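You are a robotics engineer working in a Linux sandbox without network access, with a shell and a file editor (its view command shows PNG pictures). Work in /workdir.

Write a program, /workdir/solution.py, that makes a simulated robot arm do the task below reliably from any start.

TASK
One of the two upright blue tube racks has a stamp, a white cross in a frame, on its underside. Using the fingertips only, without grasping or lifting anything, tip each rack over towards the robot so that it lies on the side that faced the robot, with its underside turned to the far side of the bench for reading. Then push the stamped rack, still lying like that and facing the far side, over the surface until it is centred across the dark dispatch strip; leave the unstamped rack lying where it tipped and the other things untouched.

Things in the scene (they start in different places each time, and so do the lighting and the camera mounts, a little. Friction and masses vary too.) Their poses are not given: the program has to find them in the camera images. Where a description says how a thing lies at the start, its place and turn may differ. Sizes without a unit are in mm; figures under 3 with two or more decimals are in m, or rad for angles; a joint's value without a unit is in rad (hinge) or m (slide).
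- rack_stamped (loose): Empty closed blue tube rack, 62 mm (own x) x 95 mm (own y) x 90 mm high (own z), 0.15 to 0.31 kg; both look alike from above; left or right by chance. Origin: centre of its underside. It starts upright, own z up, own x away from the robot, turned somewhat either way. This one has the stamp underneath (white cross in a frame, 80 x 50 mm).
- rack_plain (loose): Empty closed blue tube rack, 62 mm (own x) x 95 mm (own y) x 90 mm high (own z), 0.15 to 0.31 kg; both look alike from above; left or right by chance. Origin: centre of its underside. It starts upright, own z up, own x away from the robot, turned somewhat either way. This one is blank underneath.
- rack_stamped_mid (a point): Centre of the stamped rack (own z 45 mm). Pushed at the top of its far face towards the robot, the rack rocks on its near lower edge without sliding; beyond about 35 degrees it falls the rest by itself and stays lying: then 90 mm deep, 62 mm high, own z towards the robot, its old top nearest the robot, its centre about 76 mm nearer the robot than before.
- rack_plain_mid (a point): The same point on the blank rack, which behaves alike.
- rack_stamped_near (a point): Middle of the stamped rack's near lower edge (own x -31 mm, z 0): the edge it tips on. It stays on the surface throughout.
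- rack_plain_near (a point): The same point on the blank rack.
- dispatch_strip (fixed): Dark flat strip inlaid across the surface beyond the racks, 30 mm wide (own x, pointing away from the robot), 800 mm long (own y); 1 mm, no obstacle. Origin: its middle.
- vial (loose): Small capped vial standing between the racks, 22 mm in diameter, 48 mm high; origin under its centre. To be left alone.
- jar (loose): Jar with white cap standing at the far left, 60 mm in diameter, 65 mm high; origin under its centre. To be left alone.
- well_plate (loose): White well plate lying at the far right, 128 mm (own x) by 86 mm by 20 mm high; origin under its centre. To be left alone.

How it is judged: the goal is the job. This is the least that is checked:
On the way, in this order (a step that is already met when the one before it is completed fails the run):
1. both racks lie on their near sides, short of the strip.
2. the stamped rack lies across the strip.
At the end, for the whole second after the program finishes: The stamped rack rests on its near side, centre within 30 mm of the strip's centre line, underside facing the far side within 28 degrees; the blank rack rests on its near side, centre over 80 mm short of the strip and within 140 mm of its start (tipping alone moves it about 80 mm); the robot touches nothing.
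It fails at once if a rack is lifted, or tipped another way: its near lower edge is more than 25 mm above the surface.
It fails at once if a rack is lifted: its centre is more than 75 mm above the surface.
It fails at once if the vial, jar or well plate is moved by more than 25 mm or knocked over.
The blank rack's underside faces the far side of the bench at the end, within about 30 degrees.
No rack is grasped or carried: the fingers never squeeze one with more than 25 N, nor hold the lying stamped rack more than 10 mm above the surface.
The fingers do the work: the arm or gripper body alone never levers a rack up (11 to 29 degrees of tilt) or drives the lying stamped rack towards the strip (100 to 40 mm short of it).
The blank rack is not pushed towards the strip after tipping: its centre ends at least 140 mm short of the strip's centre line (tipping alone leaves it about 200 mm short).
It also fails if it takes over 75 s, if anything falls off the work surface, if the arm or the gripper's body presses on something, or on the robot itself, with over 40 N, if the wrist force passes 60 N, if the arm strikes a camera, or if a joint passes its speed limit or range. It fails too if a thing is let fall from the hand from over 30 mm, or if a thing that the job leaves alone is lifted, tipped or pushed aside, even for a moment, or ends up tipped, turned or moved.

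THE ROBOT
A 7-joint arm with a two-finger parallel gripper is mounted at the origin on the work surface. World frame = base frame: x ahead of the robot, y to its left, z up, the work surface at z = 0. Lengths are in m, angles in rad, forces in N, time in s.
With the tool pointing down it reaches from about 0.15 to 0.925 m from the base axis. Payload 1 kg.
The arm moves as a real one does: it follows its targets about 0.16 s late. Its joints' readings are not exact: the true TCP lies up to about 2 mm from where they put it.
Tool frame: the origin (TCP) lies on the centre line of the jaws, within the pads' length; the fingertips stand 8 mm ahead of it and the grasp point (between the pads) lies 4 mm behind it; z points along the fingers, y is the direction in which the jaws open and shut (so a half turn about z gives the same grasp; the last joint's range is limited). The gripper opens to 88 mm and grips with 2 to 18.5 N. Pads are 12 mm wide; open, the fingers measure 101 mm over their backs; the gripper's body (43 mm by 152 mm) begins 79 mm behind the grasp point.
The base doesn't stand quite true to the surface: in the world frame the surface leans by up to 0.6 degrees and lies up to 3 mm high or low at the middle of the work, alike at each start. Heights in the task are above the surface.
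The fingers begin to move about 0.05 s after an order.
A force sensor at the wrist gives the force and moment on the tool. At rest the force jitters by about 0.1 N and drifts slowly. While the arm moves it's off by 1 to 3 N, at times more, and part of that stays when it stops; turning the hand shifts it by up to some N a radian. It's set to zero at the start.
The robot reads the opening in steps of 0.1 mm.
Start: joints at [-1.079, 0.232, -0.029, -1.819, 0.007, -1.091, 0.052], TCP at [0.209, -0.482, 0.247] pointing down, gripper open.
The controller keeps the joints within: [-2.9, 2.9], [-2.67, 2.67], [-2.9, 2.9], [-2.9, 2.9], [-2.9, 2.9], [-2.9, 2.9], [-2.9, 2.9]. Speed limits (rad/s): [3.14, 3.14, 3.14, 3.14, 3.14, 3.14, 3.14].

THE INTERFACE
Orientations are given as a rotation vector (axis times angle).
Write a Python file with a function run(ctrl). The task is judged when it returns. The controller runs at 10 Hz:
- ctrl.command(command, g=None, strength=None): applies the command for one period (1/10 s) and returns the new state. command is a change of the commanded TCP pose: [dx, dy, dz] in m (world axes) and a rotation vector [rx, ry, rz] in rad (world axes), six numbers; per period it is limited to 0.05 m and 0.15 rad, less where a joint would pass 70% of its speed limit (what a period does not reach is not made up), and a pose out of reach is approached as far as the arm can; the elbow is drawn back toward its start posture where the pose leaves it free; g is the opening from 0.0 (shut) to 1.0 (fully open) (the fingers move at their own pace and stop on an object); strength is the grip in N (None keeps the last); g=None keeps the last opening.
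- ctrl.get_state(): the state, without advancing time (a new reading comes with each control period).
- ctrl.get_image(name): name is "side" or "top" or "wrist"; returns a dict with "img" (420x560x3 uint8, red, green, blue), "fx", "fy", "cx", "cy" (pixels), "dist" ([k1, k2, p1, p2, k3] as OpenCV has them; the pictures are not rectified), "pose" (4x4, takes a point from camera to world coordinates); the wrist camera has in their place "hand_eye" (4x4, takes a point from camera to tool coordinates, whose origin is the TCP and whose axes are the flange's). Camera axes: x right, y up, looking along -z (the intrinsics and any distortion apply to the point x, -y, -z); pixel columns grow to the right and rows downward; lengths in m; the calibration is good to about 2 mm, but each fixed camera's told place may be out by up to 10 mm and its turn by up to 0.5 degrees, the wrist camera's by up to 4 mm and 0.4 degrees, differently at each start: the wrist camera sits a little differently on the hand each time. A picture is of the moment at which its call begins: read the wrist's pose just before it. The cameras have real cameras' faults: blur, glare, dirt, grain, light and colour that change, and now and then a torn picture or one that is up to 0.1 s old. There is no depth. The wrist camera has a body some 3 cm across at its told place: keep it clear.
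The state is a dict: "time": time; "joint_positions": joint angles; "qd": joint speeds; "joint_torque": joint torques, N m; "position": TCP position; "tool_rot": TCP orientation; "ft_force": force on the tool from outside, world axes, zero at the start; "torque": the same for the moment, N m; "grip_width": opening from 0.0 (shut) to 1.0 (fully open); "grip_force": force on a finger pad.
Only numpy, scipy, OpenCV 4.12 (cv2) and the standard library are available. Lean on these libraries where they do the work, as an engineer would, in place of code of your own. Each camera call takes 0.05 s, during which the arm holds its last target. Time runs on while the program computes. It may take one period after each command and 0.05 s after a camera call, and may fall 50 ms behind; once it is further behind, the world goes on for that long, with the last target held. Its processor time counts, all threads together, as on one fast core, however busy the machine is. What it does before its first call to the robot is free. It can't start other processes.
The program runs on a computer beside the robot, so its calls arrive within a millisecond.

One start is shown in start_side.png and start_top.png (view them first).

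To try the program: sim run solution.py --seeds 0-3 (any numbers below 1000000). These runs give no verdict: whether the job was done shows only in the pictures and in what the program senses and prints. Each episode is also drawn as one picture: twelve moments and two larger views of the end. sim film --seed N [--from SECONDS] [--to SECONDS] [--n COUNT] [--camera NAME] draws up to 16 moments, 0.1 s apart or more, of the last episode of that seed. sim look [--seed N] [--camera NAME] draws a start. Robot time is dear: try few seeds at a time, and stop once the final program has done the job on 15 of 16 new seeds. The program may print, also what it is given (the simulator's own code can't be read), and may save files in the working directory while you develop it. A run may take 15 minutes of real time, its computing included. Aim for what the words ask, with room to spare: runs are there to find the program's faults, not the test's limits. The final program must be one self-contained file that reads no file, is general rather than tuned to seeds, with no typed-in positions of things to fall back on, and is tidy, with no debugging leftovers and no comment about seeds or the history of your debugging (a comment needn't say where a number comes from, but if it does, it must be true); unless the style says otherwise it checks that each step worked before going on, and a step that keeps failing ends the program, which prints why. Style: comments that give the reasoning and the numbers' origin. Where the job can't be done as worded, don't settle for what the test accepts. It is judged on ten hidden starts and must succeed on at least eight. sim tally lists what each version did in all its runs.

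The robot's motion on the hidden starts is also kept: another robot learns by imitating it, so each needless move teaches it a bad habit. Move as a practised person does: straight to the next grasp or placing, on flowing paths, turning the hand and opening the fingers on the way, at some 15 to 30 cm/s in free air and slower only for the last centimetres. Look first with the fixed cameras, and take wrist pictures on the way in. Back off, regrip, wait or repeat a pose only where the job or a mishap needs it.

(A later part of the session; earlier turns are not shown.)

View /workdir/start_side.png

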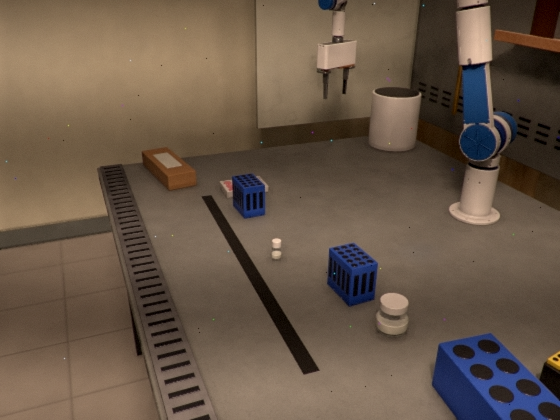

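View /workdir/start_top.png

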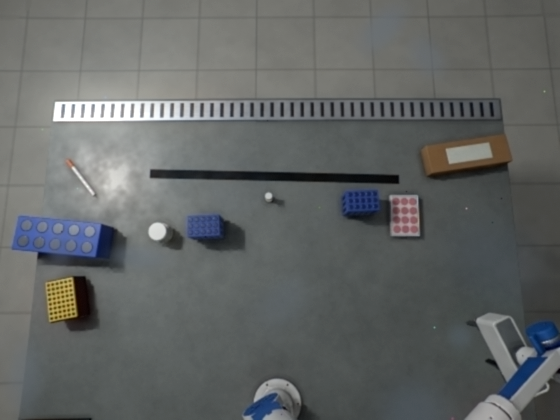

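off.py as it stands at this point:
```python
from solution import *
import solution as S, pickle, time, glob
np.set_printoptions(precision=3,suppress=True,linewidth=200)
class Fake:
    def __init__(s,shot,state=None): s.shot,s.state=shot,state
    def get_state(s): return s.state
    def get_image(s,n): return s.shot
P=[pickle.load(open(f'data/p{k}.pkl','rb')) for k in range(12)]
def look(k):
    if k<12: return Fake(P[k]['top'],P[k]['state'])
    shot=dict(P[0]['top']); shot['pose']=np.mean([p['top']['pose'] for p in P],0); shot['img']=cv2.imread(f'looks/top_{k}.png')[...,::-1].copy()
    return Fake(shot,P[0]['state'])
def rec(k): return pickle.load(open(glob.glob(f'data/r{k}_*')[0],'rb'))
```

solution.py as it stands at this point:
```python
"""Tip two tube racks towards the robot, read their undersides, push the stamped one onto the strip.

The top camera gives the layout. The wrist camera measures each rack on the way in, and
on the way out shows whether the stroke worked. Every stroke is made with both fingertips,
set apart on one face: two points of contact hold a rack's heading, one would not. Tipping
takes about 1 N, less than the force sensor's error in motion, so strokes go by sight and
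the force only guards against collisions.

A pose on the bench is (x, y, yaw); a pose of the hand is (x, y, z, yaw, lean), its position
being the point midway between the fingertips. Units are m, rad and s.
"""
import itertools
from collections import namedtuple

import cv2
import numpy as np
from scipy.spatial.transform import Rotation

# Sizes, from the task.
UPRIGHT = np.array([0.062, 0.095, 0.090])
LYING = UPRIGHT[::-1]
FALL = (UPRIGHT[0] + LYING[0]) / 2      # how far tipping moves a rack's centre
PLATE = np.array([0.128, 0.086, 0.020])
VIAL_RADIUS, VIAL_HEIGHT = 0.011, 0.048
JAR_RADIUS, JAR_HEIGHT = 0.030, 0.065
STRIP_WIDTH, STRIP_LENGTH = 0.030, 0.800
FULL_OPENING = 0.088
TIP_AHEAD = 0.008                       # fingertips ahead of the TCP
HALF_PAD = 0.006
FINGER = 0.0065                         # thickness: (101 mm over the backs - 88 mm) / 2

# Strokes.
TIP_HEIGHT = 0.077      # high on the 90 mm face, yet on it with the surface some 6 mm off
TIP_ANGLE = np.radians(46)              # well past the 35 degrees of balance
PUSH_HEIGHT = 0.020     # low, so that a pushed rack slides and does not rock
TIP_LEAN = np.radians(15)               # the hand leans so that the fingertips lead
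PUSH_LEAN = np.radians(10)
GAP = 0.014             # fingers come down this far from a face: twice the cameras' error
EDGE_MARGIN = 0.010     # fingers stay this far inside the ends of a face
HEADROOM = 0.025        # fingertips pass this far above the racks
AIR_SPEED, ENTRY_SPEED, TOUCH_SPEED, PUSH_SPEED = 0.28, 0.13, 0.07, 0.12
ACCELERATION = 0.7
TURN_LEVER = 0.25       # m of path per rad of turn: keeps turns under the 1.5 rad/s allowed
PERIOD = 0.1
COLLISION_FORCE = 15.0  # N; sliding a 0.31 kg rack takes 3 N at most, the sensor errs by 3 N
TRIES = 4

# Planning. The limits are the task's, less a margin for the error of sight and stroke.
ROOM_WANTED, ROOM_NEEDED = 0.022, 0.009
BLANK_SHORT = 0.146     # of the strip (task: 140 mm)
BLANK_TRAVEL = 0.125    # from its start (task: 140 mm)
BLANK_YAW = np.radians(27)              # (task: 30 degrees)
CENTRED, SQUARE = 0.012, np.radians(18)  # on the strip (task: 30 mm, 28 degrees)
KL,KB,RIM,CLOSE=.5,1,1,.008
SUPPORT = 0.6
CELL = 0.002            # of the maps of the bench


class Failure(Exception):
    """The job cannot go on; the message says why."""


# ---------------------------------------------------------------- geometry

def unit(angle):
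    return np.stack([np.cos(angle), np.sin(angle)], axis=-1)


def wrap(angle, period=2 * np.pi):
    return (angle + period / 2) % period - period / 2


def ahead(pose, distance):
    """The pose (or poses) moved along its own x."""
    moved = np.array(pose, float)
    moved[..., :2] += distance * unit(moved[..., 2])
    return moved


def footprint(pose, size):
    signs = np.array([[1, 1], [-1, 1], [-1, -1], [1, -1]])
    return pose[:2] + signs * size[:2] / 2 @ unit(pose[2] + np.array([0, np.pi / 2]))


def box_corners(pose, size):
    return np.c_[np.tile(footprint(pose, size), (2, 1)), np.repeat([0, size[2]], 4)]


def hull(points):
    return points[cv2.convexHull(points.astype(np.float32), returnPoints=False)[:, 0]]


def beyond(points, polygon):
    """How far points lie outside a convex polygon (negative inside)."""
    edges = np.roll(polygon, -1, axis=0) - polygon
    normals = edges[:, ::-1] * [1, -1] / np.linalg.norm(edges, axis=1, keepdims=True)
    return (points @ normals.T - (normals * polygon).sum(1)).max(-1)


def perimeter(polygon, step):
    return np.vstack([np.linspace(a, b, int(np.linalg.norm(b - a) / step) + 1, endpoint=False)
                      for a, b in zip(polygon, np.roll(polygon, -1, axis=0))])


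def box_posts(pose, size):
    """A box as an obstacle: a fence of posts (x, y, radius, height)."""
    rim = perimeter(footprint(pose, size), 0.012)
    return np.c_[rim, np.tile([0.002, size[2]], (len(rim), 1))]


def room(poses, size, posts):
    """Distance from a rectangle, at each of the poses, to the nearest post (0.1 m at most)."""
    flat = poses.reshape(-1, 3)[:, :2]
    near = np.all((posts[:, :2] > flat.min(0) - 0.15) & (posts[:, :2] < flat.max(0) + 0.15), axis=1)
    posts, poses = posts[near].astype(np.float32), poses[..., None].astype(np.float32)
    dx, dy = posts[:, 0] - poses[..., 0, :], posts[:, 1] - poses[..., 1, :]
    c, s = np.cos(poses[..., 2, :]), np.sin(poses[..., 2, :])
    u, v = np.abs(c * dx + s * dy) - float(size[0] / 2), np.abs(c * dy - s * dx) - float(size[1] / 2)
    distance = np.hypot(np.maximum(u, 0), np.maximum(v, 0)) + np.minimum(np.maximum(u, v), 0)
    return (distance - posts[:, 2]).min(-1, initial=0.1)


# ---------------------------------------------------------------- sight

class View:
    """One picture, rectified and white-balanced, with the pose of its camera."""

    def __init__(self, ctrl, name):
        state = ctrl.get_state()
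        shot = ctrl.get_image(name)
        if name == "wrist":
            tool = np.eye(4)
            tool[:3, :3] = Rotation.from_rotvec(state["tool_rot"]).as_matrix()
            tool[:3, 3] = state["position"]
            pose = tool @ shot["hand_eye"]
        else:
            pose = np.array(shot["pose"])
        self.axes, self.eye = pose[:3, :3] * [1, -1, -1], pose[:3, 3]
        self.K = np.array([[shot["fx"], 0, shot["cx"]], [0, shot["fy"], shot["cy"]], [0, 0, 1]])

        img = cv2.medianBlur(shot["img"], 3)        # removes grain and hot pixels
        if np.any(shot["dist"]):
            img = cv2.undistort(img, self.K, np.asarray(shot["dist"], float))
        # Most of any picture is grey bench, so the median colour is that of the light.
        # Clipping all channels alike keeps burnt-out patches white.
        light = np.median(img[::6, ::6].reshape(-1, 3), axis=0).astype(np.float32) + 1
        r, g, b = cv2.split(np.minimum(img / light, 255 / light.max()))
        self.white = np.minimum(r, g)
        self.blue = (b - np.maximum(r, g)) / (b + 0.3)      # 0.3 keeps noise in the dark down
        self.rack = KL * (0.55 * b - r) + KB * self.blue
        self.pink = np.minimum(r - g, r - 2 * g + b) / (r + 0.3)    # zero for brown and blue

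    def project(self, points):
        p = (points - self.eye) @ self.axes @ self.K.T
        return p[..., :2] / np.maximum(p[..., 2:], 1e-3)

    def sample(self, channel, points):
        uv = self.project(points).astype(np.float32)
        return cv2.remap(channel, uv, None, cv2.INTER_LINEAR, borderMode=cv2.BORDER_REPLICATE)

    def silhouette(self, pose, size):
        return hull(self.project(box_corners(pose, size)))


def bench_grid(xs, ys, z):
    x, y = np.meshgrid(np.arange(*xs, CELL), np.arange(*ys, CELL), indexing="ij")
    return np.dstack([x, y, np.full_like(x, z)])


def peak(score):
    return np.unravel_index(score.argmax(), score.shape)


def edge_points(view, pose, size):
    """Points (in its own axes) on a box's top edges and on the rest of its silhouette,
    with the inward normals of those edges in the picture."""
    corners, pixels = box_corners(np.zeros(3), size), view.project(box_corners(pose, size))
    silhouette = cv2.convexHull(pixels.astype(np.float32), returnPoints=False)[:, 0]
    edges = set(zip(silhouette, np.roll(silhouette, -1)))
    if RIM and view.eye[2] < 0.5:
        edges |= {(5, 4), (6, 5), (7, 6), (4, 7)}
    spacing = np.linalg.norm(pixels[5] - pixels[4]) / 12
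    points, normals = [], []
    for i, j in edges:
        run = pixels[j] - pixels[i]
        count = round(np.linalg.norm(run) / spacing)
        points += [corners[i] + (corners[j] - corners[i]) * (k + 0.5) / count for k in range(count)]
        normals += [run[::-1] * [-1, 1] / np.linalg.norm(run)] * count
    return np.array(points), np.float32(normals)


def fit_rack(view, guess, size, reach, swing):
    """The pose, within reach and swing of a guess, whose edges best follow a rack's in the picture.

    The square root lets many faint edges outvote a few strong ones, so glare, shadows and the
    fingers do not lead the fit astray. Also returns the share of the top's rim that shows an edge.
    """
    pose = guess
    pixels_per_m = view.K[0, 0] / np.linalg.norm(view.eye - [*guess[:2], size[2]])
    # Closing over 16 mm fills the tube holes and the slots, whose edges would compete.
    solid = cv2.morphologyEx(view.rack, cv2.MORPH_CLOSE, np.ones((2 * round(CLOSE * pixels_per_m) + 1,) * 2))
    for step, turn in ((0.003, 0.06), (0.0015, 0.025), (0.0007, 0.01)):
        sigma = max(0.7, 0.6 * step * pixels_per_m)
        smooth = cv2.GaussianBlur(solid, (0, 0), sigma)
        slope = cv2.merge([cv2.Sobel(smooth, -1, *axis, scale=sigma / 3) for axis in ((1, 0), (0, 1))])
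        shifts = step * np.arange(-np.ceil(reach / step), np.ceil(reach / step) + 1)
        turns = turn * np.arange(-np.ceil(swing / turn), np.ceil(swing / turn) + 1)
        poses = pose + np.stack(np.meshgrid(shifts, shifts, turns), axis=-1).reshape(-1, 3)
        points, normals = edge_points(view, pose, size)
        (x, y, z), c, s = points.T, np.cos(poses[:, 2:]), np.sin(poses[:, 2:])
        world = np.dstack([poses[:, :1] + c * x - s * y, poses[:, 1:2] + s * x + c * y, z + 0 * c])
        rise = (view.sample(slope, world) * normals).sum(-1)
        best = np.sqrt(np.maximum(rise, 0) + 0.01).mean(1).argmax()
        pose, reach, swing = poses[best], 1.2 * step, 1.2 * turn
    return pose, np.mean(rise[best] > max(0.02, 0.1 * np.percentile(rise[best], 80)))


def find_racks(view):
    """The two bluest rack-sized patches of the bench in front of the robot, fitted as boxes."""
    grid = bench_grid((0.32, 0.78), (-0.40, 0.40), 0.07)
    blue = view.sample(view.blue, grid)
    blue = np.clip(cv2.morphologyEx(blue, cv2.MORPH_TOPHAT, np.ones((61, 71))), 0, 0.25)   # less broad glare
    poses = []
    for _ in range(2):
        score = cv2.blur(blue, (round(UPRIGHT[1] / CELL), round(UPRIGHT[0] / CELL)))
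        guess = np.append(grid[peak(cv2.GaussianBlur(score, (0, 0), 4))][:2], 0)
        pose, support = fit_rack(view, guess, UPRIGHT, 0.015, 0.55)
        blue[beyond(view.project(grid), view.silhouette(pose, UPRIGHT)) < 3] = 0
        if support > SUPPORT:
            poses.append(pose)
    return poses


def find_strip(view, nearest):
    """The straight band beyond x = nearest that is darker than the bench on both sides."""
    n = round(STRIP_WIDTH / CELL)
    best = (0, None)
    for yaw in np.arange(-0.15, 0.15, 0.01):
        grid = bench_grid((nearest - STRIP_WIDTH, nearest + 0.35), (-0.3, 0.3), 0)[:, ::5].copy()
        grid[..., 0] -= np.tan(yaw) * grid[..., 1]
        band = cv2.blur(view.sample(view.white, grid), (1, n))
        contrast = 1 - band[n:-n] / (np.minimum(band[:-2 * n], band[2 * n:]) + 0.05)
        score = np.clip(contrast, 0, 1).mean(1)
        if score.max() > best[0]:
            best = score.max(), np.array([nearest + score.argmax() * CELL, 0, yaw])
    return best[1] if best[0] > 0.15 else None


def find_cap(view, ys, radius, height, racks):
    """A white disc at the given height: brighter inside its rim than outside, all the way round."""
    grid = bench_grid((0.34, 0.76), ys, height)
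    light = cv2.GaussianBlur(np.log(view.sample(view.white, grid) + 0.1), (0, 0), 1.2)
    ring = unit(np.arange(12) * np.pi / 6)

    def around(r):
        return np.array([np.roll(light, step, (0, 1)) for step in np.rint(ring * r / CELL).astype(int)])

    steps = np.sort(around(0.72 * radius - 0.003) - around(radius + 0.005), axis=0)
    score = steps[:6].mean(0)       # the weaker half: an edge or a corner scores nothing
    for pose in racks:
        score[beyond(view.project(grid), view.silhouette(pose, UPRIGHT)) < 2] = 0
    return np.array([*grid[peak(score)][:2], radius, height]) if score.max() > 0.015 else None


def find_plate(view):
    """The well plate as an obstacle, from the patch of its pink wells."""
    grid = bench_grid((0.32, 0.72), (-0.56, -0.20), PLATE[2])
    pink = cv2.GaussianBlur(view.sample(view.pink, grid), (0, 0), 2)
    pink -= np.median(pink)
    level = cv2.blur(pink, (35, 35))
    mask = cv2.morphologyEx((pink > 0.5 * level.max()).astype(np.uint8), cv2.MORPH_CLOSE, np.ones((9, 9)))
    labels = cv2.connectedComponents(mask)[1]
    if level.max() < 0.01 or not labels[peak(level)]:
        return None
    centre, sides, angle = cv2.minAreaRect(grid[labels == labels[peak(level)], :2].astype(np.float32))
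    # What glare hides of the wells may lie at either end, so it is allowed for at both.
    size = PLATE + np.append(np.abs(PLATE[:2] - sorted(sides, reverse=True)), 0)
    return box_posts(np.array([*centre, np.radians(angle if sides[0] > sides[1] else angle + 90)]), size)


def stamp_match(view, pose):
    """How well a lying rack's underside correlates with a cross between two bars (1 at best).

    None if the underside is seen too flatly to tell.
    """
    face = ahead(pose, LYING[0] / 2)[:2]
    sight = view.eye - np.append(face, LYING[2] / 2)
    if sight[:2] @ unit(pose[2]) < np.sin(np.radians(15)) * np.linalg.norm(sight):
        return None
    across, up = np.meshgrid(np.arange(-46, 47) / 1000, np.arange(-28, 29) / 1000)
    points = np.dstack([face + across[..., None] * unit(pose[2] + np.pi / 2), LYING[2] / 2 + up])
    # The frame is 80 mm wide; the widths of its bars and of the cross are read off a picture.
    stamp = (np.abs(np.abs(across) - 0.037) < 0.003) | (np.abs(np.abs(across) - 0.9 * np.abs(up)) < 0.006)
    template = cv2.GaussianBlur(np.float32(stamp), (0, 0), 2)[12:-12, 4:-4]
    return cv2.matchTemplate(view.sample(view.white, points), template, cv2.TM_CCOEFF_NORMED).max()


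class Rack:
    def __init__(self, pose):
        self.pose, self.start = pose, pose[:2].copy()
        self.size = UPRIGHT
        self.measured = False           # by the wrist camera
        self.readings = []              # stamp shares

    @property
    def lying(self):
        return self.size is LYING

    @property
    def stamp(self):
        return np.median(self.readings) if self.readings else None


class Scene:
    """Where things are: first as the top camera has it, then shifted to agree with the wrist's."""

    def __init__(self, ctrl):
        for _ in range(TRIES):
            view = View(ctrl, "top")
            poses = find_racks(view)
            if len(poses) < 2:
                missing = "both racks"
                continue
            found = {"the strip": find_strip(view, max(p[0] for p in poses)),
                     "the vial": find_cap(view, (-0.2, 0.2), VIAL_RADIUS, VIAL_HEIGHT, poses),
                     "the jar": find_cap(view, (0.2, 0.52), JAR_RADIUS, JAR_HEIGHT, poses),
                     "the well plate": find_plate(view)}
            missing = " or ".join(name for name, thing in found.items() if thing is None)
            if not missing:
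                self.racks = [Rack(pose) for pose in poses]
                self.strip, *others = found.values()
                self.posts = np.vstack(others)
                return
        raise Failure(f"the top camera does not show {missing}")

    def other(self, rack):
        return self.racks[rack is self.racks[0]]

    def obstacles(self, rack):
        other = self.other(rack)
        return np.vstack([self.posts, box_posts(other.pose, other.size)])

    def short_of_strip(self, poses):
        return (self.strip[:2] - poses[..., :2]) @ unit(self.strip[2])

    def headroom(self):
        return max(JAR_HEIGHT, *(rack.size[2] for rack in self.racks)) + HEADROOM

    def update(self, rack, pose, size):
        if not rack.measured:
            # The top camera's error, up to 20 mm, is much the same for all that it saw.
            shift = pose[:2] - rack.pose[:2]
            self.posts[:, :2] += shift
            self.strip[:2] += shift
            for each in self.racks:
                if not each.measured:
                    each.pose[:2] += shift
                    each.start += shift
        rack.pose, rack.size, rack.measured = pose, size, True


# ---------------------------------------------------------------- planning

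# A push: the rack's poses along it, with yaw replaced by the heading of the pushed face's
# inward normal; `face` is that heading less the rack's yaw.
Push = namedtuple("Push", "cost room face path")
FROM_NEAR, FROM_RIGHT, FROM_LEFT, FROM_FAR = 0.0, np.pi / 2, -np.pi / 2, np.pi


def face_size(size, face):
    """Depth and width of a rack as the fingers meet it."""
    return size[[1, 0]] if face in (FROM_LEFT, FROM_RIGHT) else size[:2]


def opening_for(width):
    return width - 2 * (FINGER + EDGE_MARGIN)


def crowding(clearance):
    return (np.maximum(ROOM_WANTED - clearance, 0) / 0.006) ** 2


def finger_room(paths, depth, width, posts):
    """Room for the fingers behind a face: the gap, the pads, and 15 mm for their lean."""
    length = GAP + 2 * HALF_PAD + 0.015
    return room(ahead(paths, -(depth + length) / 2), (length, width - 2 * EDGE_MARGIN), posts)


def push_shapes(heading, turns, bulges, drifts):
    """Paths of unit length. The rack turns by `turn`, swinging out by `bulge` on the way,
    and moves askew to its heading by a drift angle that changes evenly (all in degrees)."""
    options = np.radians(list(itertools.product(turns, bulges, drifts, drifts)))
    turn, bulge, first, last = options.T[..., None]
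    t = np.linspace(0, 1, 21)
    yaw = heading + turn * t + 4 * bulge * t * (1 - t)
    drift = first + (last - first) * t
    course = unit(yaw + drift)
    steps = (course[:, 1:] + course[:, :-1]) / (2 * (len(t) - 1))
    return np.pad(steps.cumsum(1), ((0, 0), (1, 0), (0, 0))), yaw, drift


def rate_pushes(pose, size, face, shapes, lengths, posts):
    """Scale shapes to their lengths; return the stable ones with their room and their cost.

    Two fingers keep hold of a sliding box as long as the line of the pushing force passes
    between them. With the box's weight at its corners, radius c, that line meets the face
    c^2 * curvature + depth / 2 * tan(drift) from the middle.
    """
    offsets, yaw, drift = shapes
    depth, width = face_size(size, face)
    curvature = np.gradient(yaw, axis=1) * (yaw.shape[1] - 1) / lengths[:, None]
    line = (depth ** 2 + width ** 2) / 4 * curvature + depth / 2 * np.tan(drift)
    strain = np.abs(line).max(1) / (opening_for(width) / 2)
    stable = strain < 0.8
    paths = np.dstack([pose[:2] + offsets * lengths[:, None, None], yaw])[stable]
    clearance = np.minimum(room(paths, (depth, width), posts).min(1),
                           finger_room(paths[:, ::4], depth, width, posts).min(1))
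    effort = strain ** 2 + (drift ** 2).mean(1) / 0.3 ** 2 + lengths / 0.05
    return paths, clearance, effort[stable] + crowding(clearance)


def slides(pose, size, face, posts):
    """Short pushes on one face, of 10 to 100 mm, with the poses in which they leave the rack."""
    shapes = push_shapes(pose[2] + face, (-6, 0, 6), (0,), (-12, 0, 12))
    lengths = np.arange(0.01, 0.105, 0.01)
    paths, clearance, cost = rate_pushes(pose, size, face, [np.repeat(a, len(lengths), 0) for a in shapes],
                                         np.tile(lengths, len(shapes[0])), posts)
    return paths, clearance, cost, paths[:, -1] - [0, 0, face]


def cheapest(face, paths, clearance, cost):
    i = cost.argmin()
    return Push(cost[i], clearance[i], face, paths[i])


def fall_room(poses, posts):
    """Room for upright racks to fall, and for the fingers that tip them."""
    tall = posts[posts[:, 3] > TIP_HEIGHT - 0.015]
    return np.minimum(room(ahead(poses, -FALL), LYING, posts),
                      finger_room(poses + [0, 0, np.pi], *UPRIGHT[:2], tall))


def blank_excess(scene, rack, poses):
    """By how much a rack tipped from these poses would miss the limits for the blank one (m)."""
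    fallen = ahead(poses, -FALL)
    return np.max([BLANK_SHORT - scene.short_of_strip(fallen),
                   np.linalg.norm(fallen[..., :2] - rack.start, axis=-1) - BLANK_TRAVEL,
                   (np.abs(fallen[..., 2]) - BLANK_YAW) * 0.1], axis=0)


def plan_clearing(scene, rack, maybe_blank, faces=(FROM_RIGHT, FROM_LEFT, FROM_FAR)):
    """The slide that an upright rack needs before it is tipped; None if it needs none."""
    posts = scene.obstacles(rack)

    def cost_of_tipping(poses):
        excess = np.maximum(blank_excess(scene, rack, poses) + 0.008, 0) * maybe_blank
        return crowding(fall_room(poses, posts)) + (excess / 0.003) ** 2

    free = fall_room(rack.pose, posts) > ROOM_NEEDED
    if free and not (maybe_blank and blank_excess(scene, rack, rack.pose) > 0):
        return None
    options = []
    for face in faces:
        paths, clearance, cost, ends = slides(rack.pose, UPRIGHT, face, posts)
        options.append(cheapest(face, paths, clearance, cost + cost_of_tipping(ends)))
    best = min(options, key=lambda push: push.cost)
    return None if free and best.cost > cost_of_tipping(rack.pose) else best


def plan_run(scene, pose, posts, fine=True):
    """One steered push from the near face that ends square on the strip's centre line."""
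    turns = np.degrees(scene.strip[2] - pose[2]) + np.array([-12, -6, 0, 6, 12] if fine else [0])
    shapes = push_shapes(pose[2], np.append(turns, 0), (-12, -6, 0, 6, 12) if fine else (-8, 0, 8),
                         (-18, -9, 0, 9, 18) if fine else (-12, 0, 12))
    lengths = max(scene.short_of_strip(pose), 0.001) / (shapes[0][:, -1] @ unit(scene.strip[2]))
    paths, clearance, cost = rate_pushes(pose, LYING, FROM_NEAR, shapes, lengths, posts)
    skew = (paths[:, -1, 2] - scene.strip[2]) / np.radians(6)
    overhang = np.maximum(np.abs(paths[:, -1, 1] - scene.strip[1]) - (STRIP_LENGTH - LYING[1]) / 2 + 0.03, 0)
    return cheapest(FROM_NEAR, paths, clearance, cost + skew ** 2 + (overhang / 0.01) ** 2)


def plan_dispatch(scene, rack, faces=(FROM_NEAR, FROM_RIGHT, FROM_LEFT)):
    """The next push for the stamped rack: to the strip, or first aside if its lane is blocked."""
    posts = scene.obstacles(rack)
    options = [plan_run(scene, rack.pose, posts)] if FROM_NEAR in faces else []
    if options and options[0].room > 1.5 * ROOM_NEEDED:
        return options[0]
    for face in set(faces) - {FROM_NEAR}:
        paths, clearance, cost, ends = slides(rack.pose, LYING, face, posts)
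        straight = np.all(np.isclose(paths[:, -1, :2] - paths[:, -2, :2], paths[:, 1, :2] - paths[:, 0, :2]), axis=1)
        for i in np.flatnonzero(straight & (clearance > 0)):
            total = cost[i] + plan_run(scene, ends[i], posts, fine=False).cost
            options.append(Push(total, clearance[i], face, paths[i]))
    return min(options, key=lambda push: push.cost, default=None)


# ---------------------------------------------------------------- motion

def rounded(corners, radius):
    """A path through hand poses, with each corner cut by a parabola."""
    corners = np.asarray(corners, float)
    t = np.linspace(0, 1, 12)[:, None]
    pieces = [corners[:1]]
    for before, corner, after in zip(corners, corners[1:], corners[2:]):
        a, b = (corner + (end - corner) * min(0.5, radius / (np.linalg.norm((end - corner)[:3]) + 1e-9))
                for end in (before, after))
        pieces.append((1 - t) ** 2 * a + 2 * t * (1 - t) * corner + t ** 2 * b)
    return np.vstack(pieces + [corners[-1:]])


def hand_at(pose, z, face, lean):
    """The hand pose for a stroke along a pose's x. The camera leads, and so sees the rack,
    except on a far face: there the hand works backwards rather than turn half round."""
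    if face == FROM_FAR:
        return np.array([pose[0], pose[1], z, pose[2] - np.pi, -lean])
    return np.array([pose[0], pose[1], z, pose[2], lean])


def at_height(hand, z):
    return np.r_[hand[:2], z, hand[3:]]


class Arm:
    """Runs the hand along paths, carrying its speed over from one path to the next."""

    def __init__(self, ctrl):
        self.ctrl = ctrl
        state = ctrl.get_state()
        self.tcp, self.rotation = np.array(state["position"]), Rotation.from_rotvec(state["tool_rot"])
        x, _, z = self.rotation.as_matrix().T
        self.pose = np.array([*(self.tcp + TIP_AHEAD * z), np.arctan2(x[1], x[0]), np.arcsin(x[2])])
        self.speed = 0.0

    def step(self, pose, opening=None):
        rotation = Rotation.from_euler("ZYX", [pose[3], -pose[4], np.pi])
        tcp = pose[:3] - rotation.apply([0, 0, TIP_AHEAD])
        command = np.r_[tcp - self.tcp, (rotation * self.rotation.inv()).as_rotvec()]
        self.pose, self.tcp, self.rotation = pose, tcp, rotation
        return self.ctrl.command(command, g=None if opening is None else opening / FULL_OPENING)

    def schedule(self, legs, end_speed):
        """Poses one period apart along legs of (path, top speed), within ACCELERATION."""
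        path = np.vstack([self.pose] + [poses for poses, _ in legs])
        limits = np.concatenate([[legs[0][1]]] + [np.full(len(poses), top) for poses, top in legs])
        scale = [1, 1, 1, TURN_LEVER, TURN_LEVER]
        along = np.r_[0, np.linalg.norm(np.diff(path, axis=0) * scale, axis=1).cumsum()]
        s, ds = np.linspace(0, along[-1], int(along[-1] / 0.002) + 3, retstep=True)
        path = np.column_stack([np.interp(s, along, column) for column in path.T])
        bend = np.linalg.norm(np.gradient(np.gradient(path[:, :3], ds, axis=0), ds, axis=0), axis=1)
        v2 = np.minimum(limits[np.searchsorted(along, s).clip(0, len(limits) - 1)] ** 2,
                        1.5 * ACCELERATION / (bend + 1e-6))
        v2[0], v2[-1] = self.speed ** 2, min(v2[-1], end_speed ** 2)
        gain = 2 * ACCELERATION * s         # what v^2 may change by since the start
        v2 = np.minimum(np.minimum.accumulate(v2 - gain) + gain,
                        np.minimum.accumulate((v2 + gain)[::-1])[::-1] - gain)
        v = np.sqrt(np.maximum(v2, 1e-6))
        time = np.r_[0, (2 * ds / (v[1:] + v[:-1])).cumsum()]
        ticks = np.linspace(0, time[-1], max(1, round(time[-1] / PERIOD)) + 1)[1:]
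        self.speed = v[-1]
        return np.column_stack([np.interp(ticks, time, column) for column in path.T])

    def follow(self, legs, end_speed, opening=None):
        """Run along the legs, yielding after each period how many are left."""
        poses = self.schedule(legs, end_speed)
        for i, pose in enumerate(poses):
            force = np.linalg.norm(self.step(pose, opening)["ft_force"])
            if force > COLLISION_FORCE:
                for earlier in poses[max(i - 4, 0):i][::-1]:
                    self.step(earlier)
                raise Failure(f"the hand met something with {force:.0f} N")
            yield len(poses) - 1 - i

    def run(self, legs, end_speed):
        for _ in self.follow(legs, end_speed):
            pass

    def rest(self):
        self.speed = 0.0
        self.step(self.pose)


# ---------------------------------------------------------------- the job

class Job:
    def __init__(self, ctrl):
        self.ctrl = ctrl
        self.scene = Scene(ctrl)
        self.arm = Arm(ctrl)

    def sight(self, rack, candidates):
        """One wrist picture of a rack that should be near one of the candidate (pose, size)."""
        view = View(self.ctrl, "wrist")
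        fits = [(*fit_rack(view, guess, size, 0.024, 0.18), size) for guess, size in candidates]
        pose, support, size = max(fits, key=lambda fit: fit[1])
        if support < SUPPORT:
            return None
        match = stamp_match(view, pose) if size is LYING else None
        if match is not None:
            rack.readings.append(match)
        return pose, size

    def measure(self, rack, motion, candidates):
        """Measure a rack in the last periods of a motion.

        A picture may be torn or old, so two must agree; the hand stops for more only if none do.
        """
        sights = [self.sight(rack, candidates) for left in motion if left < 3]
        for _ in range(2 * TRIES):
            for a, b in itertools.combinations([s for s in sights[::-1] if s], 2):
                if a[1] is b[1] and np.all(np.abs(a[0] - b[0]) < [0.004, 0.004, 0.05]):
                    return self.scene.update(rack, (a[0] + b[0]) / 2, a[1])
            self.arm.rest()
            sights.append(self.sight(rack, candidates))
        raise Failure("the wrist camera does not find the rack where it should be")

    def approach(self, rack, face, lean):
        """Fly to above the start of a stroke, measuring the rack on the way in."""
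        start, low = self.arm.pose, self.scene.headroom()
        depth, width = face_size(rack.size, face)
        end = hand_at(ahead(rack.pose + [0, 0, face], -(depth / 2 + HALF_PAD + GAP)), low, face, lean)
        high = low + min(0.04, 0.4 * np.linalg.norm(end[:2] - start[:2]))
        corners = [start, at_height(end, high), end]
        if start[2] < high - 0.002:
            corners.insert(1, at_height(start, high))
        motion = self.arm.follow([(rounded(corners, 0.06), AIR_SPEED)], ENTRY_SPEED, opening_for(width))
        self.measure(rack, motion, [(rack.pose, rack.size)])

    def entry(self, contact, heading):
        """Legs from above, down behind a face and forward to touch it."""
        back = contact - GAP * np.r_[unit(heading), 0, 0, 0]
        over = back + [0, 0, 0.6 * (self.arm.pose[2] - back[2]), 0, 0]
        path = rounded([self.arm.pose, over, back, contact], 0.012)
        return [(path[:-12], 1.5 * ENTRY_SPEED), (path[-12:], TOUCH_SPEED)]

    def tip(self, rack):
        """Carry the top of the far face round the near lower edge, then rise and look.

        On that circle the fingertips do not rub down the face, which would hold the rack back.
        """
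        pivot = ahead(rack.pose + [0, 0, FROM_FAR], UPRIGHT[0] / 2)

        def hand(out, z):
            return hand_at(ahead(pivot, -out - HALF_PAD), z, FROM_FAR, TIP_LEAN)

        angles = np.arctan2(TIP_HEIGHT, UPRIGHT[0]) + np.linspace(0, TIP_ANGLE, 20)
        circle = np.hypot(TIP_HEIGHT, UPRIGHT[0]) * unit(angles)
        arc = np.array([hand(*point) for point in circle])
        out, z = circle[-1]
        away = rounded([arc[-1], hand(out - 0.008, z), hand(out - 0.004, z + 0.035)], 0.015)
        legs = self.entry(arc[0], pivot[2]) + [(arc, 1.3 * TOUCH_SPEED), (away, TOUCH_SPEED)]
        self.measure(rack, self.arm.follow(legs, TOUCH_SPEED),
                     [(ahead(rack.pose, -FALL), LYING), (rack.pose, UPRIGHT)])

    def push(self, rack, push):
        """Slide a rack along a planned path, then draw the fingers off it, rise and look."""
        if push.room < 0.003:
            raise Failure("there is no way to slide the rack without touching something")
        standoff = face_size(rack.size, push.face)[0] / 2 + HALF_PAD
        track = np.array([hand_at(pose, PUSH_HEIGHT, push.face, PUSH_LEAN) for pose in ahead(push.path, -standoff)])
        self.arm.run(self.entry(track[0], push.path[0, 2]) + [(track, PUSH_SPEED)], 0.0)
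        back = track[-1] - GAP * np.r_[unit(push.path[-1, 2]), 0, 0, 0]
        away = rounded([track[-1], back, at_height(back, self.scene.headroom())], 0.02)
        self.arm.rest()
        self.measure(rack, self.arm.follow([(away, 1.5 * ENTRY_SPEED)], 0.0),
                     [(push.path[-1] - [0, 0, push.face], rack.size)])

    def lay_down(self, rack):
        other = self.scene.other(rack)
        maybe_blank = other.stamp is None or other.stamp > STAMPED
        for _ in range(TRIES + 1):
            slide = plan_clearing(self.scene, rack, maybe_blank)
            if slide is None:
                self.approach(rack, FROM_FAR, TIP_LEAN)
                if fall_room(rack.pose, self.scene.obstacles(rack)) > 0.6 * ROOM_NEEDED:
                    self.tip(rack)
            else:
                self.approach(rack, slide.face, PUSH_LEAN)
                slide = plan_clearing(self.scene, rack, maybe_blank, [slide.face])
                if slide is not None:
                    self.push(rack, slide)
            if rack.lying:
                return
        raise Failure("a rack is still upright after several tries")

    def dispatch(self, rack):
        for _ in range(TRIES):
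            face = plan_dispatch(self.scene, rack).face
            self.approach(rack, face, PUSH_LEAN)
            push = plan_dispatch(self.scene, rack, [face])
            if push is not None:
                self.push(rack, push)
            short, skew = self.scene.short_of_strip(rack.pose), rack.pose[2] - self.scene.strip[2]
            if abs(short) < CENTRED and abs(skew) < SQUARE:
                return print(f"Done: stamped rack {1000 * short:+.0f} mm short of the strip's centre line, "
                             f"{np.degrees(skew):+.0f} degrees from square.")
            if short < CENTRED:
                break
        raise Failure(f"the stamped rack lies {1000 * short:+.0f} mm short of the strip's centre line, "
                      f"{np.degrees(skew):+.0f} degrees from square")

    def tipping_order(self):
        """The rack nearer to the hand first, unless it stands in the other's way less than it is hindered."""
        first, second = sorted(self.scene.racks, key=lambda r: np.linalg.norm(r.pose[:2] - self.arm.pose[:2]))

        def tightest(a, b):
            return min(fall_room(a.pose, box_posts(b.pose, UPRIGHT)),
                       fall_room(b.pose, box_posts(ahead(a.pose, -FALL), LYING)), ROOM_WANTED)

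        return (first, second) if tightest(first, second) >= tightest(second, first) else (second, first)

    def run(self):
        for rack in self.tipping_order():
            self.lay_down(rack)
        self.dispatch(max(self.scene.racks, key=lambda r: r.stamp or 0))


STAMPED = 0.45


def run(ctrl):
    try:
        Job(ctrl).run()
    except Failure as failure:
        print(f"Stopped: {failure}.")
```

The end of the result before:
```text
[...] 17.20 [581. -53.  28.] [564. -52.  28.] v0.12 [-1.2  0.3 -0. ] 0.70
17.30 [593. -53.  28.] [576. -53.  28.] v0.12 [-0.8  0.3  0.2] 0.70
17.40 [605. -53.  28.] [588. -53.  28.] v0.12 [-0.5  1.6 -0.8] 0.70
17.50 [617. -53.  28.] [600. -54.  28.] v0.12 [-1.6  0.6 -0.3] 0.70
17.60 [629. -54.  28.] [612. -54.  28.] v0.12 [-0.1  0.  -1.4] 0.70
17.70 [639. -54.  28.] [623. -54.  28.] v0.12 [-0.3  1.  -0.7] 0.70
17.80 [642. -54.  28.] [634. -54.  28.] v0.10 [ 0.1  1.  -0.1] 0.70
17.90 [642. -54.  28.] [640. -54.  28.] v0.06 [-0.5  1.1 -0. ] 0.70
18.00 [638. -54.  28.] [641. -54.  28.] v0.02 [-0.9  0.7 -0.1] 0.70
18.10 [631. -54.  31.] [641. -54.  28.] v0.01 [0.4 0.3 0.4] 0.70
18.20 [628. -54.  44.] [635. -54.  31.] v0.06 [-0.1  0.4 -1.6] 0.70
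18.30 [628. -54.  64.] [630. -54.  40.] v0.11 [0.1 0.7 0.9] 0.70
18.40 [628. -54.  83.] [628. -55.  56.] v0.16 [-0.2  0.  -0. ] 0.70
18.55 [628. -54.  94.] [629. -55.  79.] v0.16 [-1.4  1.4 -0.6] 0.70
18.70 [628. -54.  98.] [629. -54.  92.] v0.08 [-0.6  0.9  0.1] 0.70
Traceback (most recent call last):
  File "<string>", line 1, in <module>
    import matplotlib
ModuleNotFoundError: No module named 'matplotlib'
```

```bash
cd /workdir; cat > t7.py <<'E'
from off import *
import sys
ims=[]
for k in map(int,sys.argv[1:]):
    c=look(k); v=View(c,'top'); im=cv2.undistort(c.shot['img'][...,::-1].copy(),v.K,c.shot['dist'])
    im=cv2.resize(im,None,fx=3,fy=3,interpolation=cv2.INTER_CUBIC)
    S.SUPPORT=0
    rs=find_racks(v)
    P3=lambda u:((u+.5)*3).astype(np.int32)
    for p in rs: cv2.polylines(im,[P3(v.silhouette(p,UPRIGHT))],True,(0,0,255),1)
    print(k,rs,[fit_rack(v,p,UPRIGHT,.003,.03)[1] for p in rs])
    try:
        sc=Scene(c)
        for q in sc.posts: cv2.circle(im,tuple(P3(v.project(np.r_[q[:2],q[3]])).tolist()),max(1,int(q[2]*1000)),(0,255,0),1)
    except Failure as e: print(e)
    ims.append(cv2.putText(im[450:820,390:1320].copy(),str(k),(5,360),0,.7,(0,0,255),2))
cv2.imwrite('w.png',np.vstack([np.hstack(ims[i:i+2]) for i in range(0,len(ims),2)]))
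E
python3 t7.py 140 112 152 168 11 198 113 189
```

View /workdir/w.png

```text
140 [array([ 0.618,  0.198, -0.095]), array([ 0.51 , -0.422,  0.275])] [np.float64(0.9130434782608695), np.float64(0.18309859154929578)]
112 [array([ 0.604, -0.177, -0.145]), array([ 0.554,  0.137, -0.265])] [np.float64(1.0), np.float64(1.0)]
152 [array([ 0.462,  0.098, -0.075]), array([ 0.475, -0.125,  0.095])] [np.float64(1.0), np.float64(0.9682539682539683)]
168 [array([0.554, 0.161, 0.05 ]), array([ 0.488, -0.217, -0.325])] [np.float64(1.0), np.float64(1.0)]
11 [array([ 0.582,  0.101, -0.445]), array([ 0.462,  0.002, -0.005])] [np.float64(0.9848484848484849), np.float64(1.0)]
198 [array([ 0.518,  0.059, -0.035]), array([ 0.568, -0.159, -0.18 ])] [np.float64(1.0), np.float64(1.0)]
113 [array([0.589, 0.021, 0.   ]), array([ 0.59 , -0.162, -0.01 ])] [np.float64(1.0), np.float64(1.0)]
189 [array([ 0.559, -0.28 , -0.31 ]), array([0.574, 0.093, 0.25 ])] [np.float64(1.0), np.float64(1.0)]
```

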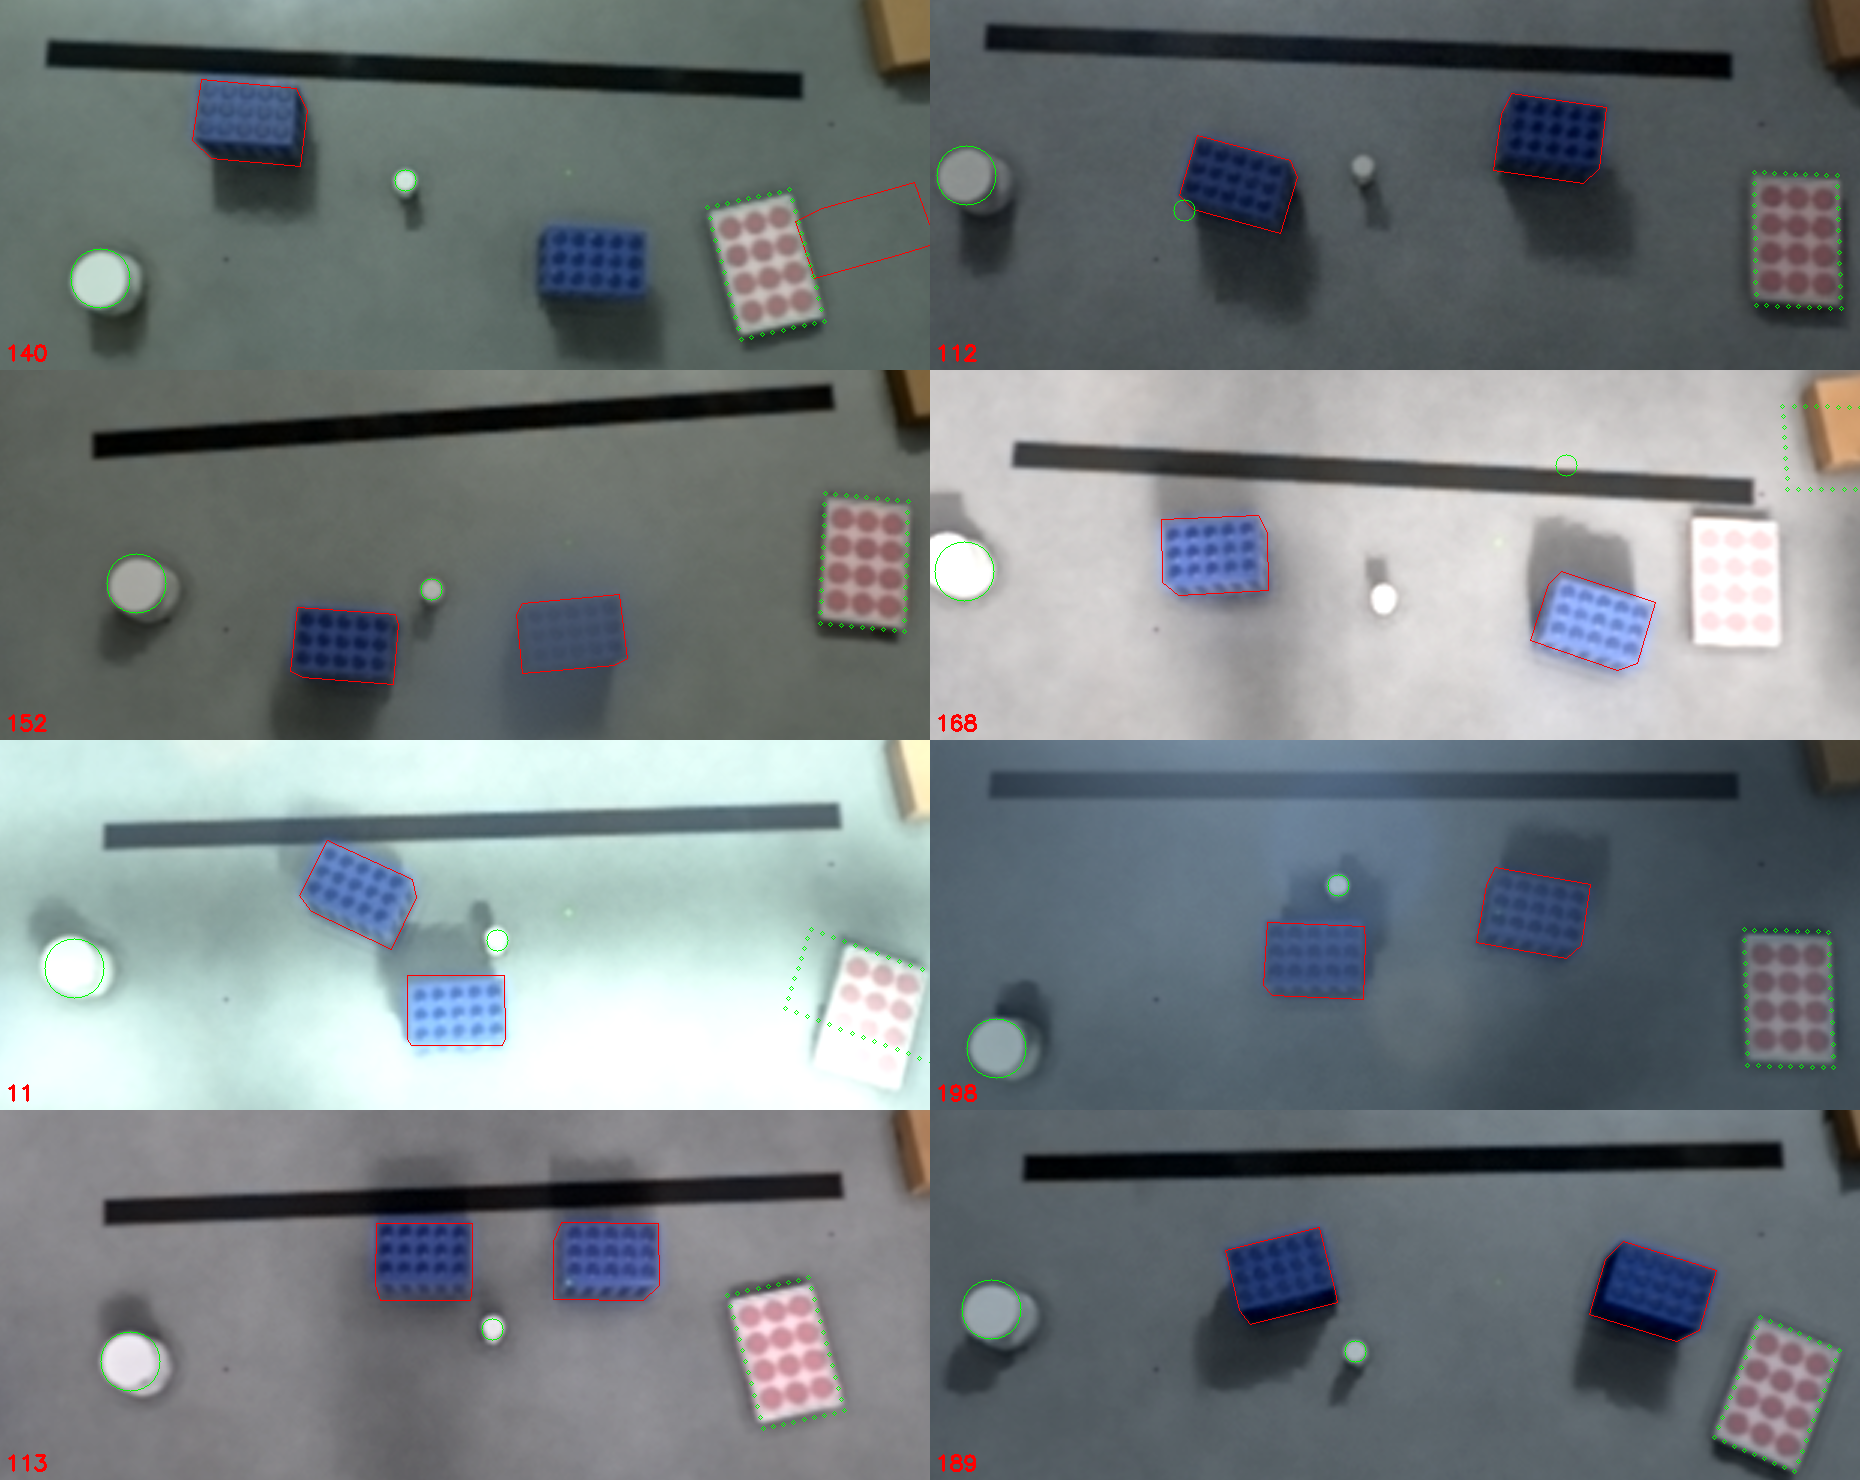

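```bash
cd /workdir; python3 - <<'E'
s=open('solution.py').read()
def rep(a,b):
    global s
    assert s.count(a)==1,a
    s=s.replace(a,b)
def sect(a,b,new):
    global s
    i=s.index(a); j=s.index(b,i) if b else len(s)
    s=s[:i]+new+s[j:]
rep('''    blue = view.sample(view.blue, grid)
    blue = np.clip(cv2.morphologyEx(blue, cv2.MORPH_TOPHAT, np.ones((61, 71))), 0, 0.25)   # less broad glare
''','''    # The top-hat drops blue glare that is broader than a rack.
    blue = cv2.morphologyEx(np.maximum(view.sample(view.blue, grid), 0), cv2.MORPH_TOPHAT, np.ones((61, 71)))
    blue = np.minimum(blue, 0.25)
''')
rep('''        return np.array([np.roll(light, step, (0, 1)) for step in np.rint(ring * r / CELL).astype(int)])
''','''        return np.array([ndimage.shift(light, step, order=0, mode="nearest") for step in ring * r / CELL])
''')
rep('from scipy.spatial','from scipy import ndimage\nfrom scipy.spatial')
rep('r - 2 * g + b) / (r + 0.3)    # zero for brown and blue','r - 3 * g + 2 * b) / (r + 0.3)    # negative for brown and blue')
sect('def find_plate','def stamp_match','''def correlate(image, template):
    """Normalised correlation, with a floor under the image's contrast so that flat patches score 0."""
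    template = np.float32(template - template.mean())
    ones = np.full_like(template, 1 / template.size)
    mean, square = (cv2.matchTemplate(a, ones, cv2.TM_CCORR) for a in (image, image ** 2))
    spread = np.sqrt(np.maximum(square - mean ** 2, 0) + 0.005 ** 2)
    return cv2.matchTemplate(image, template / (template.std() * template.size), cv2.TM_CCORR) / spread


def find_plate(view):
    """The well plate as an obstacle, by its 4 x 3 pink wells (pitch and size read off a picture)."""
    grid = bench_grid((0.30, 0.76), (-0.58, -0.20), PLATE[2])[::2, ::2]
    pink = np.maximum(view.sample(view.pink, grid), 0)
    half = 20
    patch = grid[:2 * half + 1, :2 * half + 1, :2] - grid[half, half, :2]
    wells = np.array(list(itertools.product(PITCH[0] * (np.arange(4) - 1.5), PITCH[1] * (np.arange(3) - 1))))
    best = (0.4, None)
    for yaw in np.radians(np.arange(-90, 90, 5)):
        centres = wells @ unit(yaw + np.array([0, np.pi / 2]))
        nearest = np.linalg.norm(patch[:, :, None] - centres, axis=-1).min(-1)
        score = correlate(pink, np.clip((0.016 - nearest) / 0.008, 0, 1))
        if score.max() > best[0]:
            best = score.max(), box_posts(np.append(grid[half:, half:][peak(score)][:2], yaw), PLATE + 0.004)
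    S_DEBUG.append(best[0])
    return best[1]


''')
rep("    return cv2.matchTemplate(view.sample(view.white, points), template, cv2.TM_CCOEFF_NORMED).max()","    return correlate(view.sample(view.white, points), template).max()")
rep('SUPPORT = 0.6','PITCH=(.03,.026);S_DEBUG=[]\nSUPPORT = 0.6')
open('solution.py','w').write(s)
E
cat > t8.py <<'E'
from off import *
V=[View(look(k),'top') for k in list(range(12))+[168,140,112]]
for a in (.027,.028,.029,.03,.031):
  for b in (.025,.026,.027,.028):
    S.PITCH=(a,b); S.S_DEBUG.clear(); t=time.time(); [find_plate(v) for v in V]; print(a,b,np.mean(S.S_DEBUG),min(S.S_DEBUG),(time.time()-t)/15)
E
export OMP_NUM_THREADS=1 OPENBLAS_NUM_THREADS=1; python3 t8.py
cat > t9.py <<'E'
from off import *
R=[rec(k) for k in range(len(glob.glob('data/r*')))]
import itertools
# consistency of wrist fits within a burst, and against the top camera
for kl,kb,rim,cl in [(.5,1,1,.008),(.5,1,0,.008),(.5,1,0,0),(1,0,0,0),(1,0,1,.008),(1,.5,1,.008),(1,.5,0,.008),(.25,1,1,.008),(0,1,0,.008)]:
    S.KL,S.KB,S.RIM,S.CLOSE=kl,kb,rim,cl
    sp=[];Q=[];tw=[];ty=[];alt=[]
    for r in R:
        top=find_racks(View(Fake(r['log'][0]['shot'],r['log'][0]['state']),'top'))
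        es=[e for e in r['log'] if e['name']=='wrist' and e['fits']]; off=[]
        for key,grp in itertools.groupby(es,key=lambda e:tuple(e['fits'][0][0])):
            ps=[]
            for e in grp:
                g,size=e['fits'][0][:2]; v=View(Fake(e['shot'],e['state']),'wrist'); p,q=fit_rack(v,g,size,.024,.18); ps.append(p); Q.append(q)
                if size[2]<.07: alt.append(fit_rack(v,ahead(p,FALL),UPRIGHT,.024,.18)[1])
            ps=np.array(ps); sp.append(np.ptp(ps,0)); m=np.median(ps,0)
            t=min(top,key=lambda t:np.linalg.norm(t[:2]-m[:2]))
            if size[2]>.07 and np.linalg.norm(t[:2]-m[:2])<.025: off.append(m-t)
        if len(off)==2: tw.append(off[0]-off[1])
        ty+=[o[2] for o in off]
    sp=np.array(sp)*[1e3,1e3,57]
    print(kl,kb,rim,cl,'spread',np.median(sp,0),np.percentile(sp,90,0),'q',np.percentile(Q,[0,5,50]),'alt',np.percentile(alt,[50,100]),'top',np.sqrt(np.mean(np.array(tw)**2,0))[:2]*1e3,np.round(np.std(ty)*57,1))
E
python3 t9.py
```

```text
0.027 0.025 0.8765672 0.6629498 0.03097537358601888
0.027 0.026 0.8769282 0.6673592 0.030386622746785483
0.027 0.027 0.8723589 0.6666502 0.029990641276041667
0.027 0.028 0.86320764 0.665474 0.02951038678487142
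0.028 0.025 0.8836814 0.65478426 0.030083656311035156
0.028 0.026 0.8841047 0.65969 0.030110597610473633
0.028 0.027 0.880168 0.6597831 0.029944340387980144
0.028 0.028 0.8711612 0.65986156 0.0299411137898763
0.029 0.025 0.8820021 0.6503569 0.029456520080566408
0.029 0.026 0.8825045 0.6523974 0.029242626825968423
0.029 0.027 0.8783576 0.65430576 0.030036004384358723
0.029 0.028 0.86899304 0.6542436 0.029739888509114583
0.03 0.025 0.8706815 0.6530093 0.029523626963297526
0.03 0.026 0.8709543 0.65523 0.028940931955973307
0.03 0.027 0.86659944 0.65340257 0.030134185155232748
0.03 0.028 0.85709363 0.6491931 0.031021642684936523
0.031 0.025 0.8493097 0.6447582 0.031421661376953125
0.031 0.026 0.8493461 0.64770037 0.03205116589864095
0.031 0.027 0.84552574 0.6501505 0.03161476453145345
0.031 0.028 0.836351 0.6480439 0.03205866813659668
0.5 1 1 0.008 spread [0.7  0.7  0.57] [1.43 1.5  1.71] q [0.729 0.76  0.938] alt [0.28 0.6 ] top [4.786 2.835] 1.7
0.5 1 0 0.008 spread [0.4  0.7  0.57] [0.8  1.5  1.71] q [0.774 0.871 1.   ] alt [0.212 0.513] top [4.303 2.67 ] 1.6
0.5 1 0 0 spread [0.7  0.7  0.57] [1.34 1.43 1.14] q [0.762 0.839 0.989] alt [0.328 0.551] top [4.324 2.728] 2.0
1 0 0 0 spread [0.  0.1 0. ] [0.8   1.5   1.425] q [0.652 0.746 0.978] alt [0.336 0.618] top [3.689 1.531] 1.3
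1 0 1 0.008 spread [0.4  0.7  0.57] [0.8   1.5   1.995] q [0.694 0.755 0.952] alt [0.297 0.622] top [3.971 1.925] 1.7
1 0.5 1 0.008 spread [0.7  0.7  0.57] [1.34 1.5  1.71] q [0.72  0.76  0.966] alt [0.306 0.6  ] top [4.009 2.644] 1.7
1 0.5 0 0.008 spread [0.7  0.7  0.57] [1.34  1.5   1.425] q [0.703 0.795 0.984] alt [0.287 0.539] top [3.55  2.277] 1.5
0.25 1 1 0.008 spread [0.7  0.7  0.57] [1.5   1.49  1.397] q [0.684 0.739 0.896] alt [0.265 0.55 ] top [4.34 2.95] 1.7
0 1 0 0.008 spread [0.7  0.7  0.57] [0.8   1.5   1.396] q [0.778 0.936 1.   ] alt [0.169 0.383] top [4.334 3.545] 1.9
```

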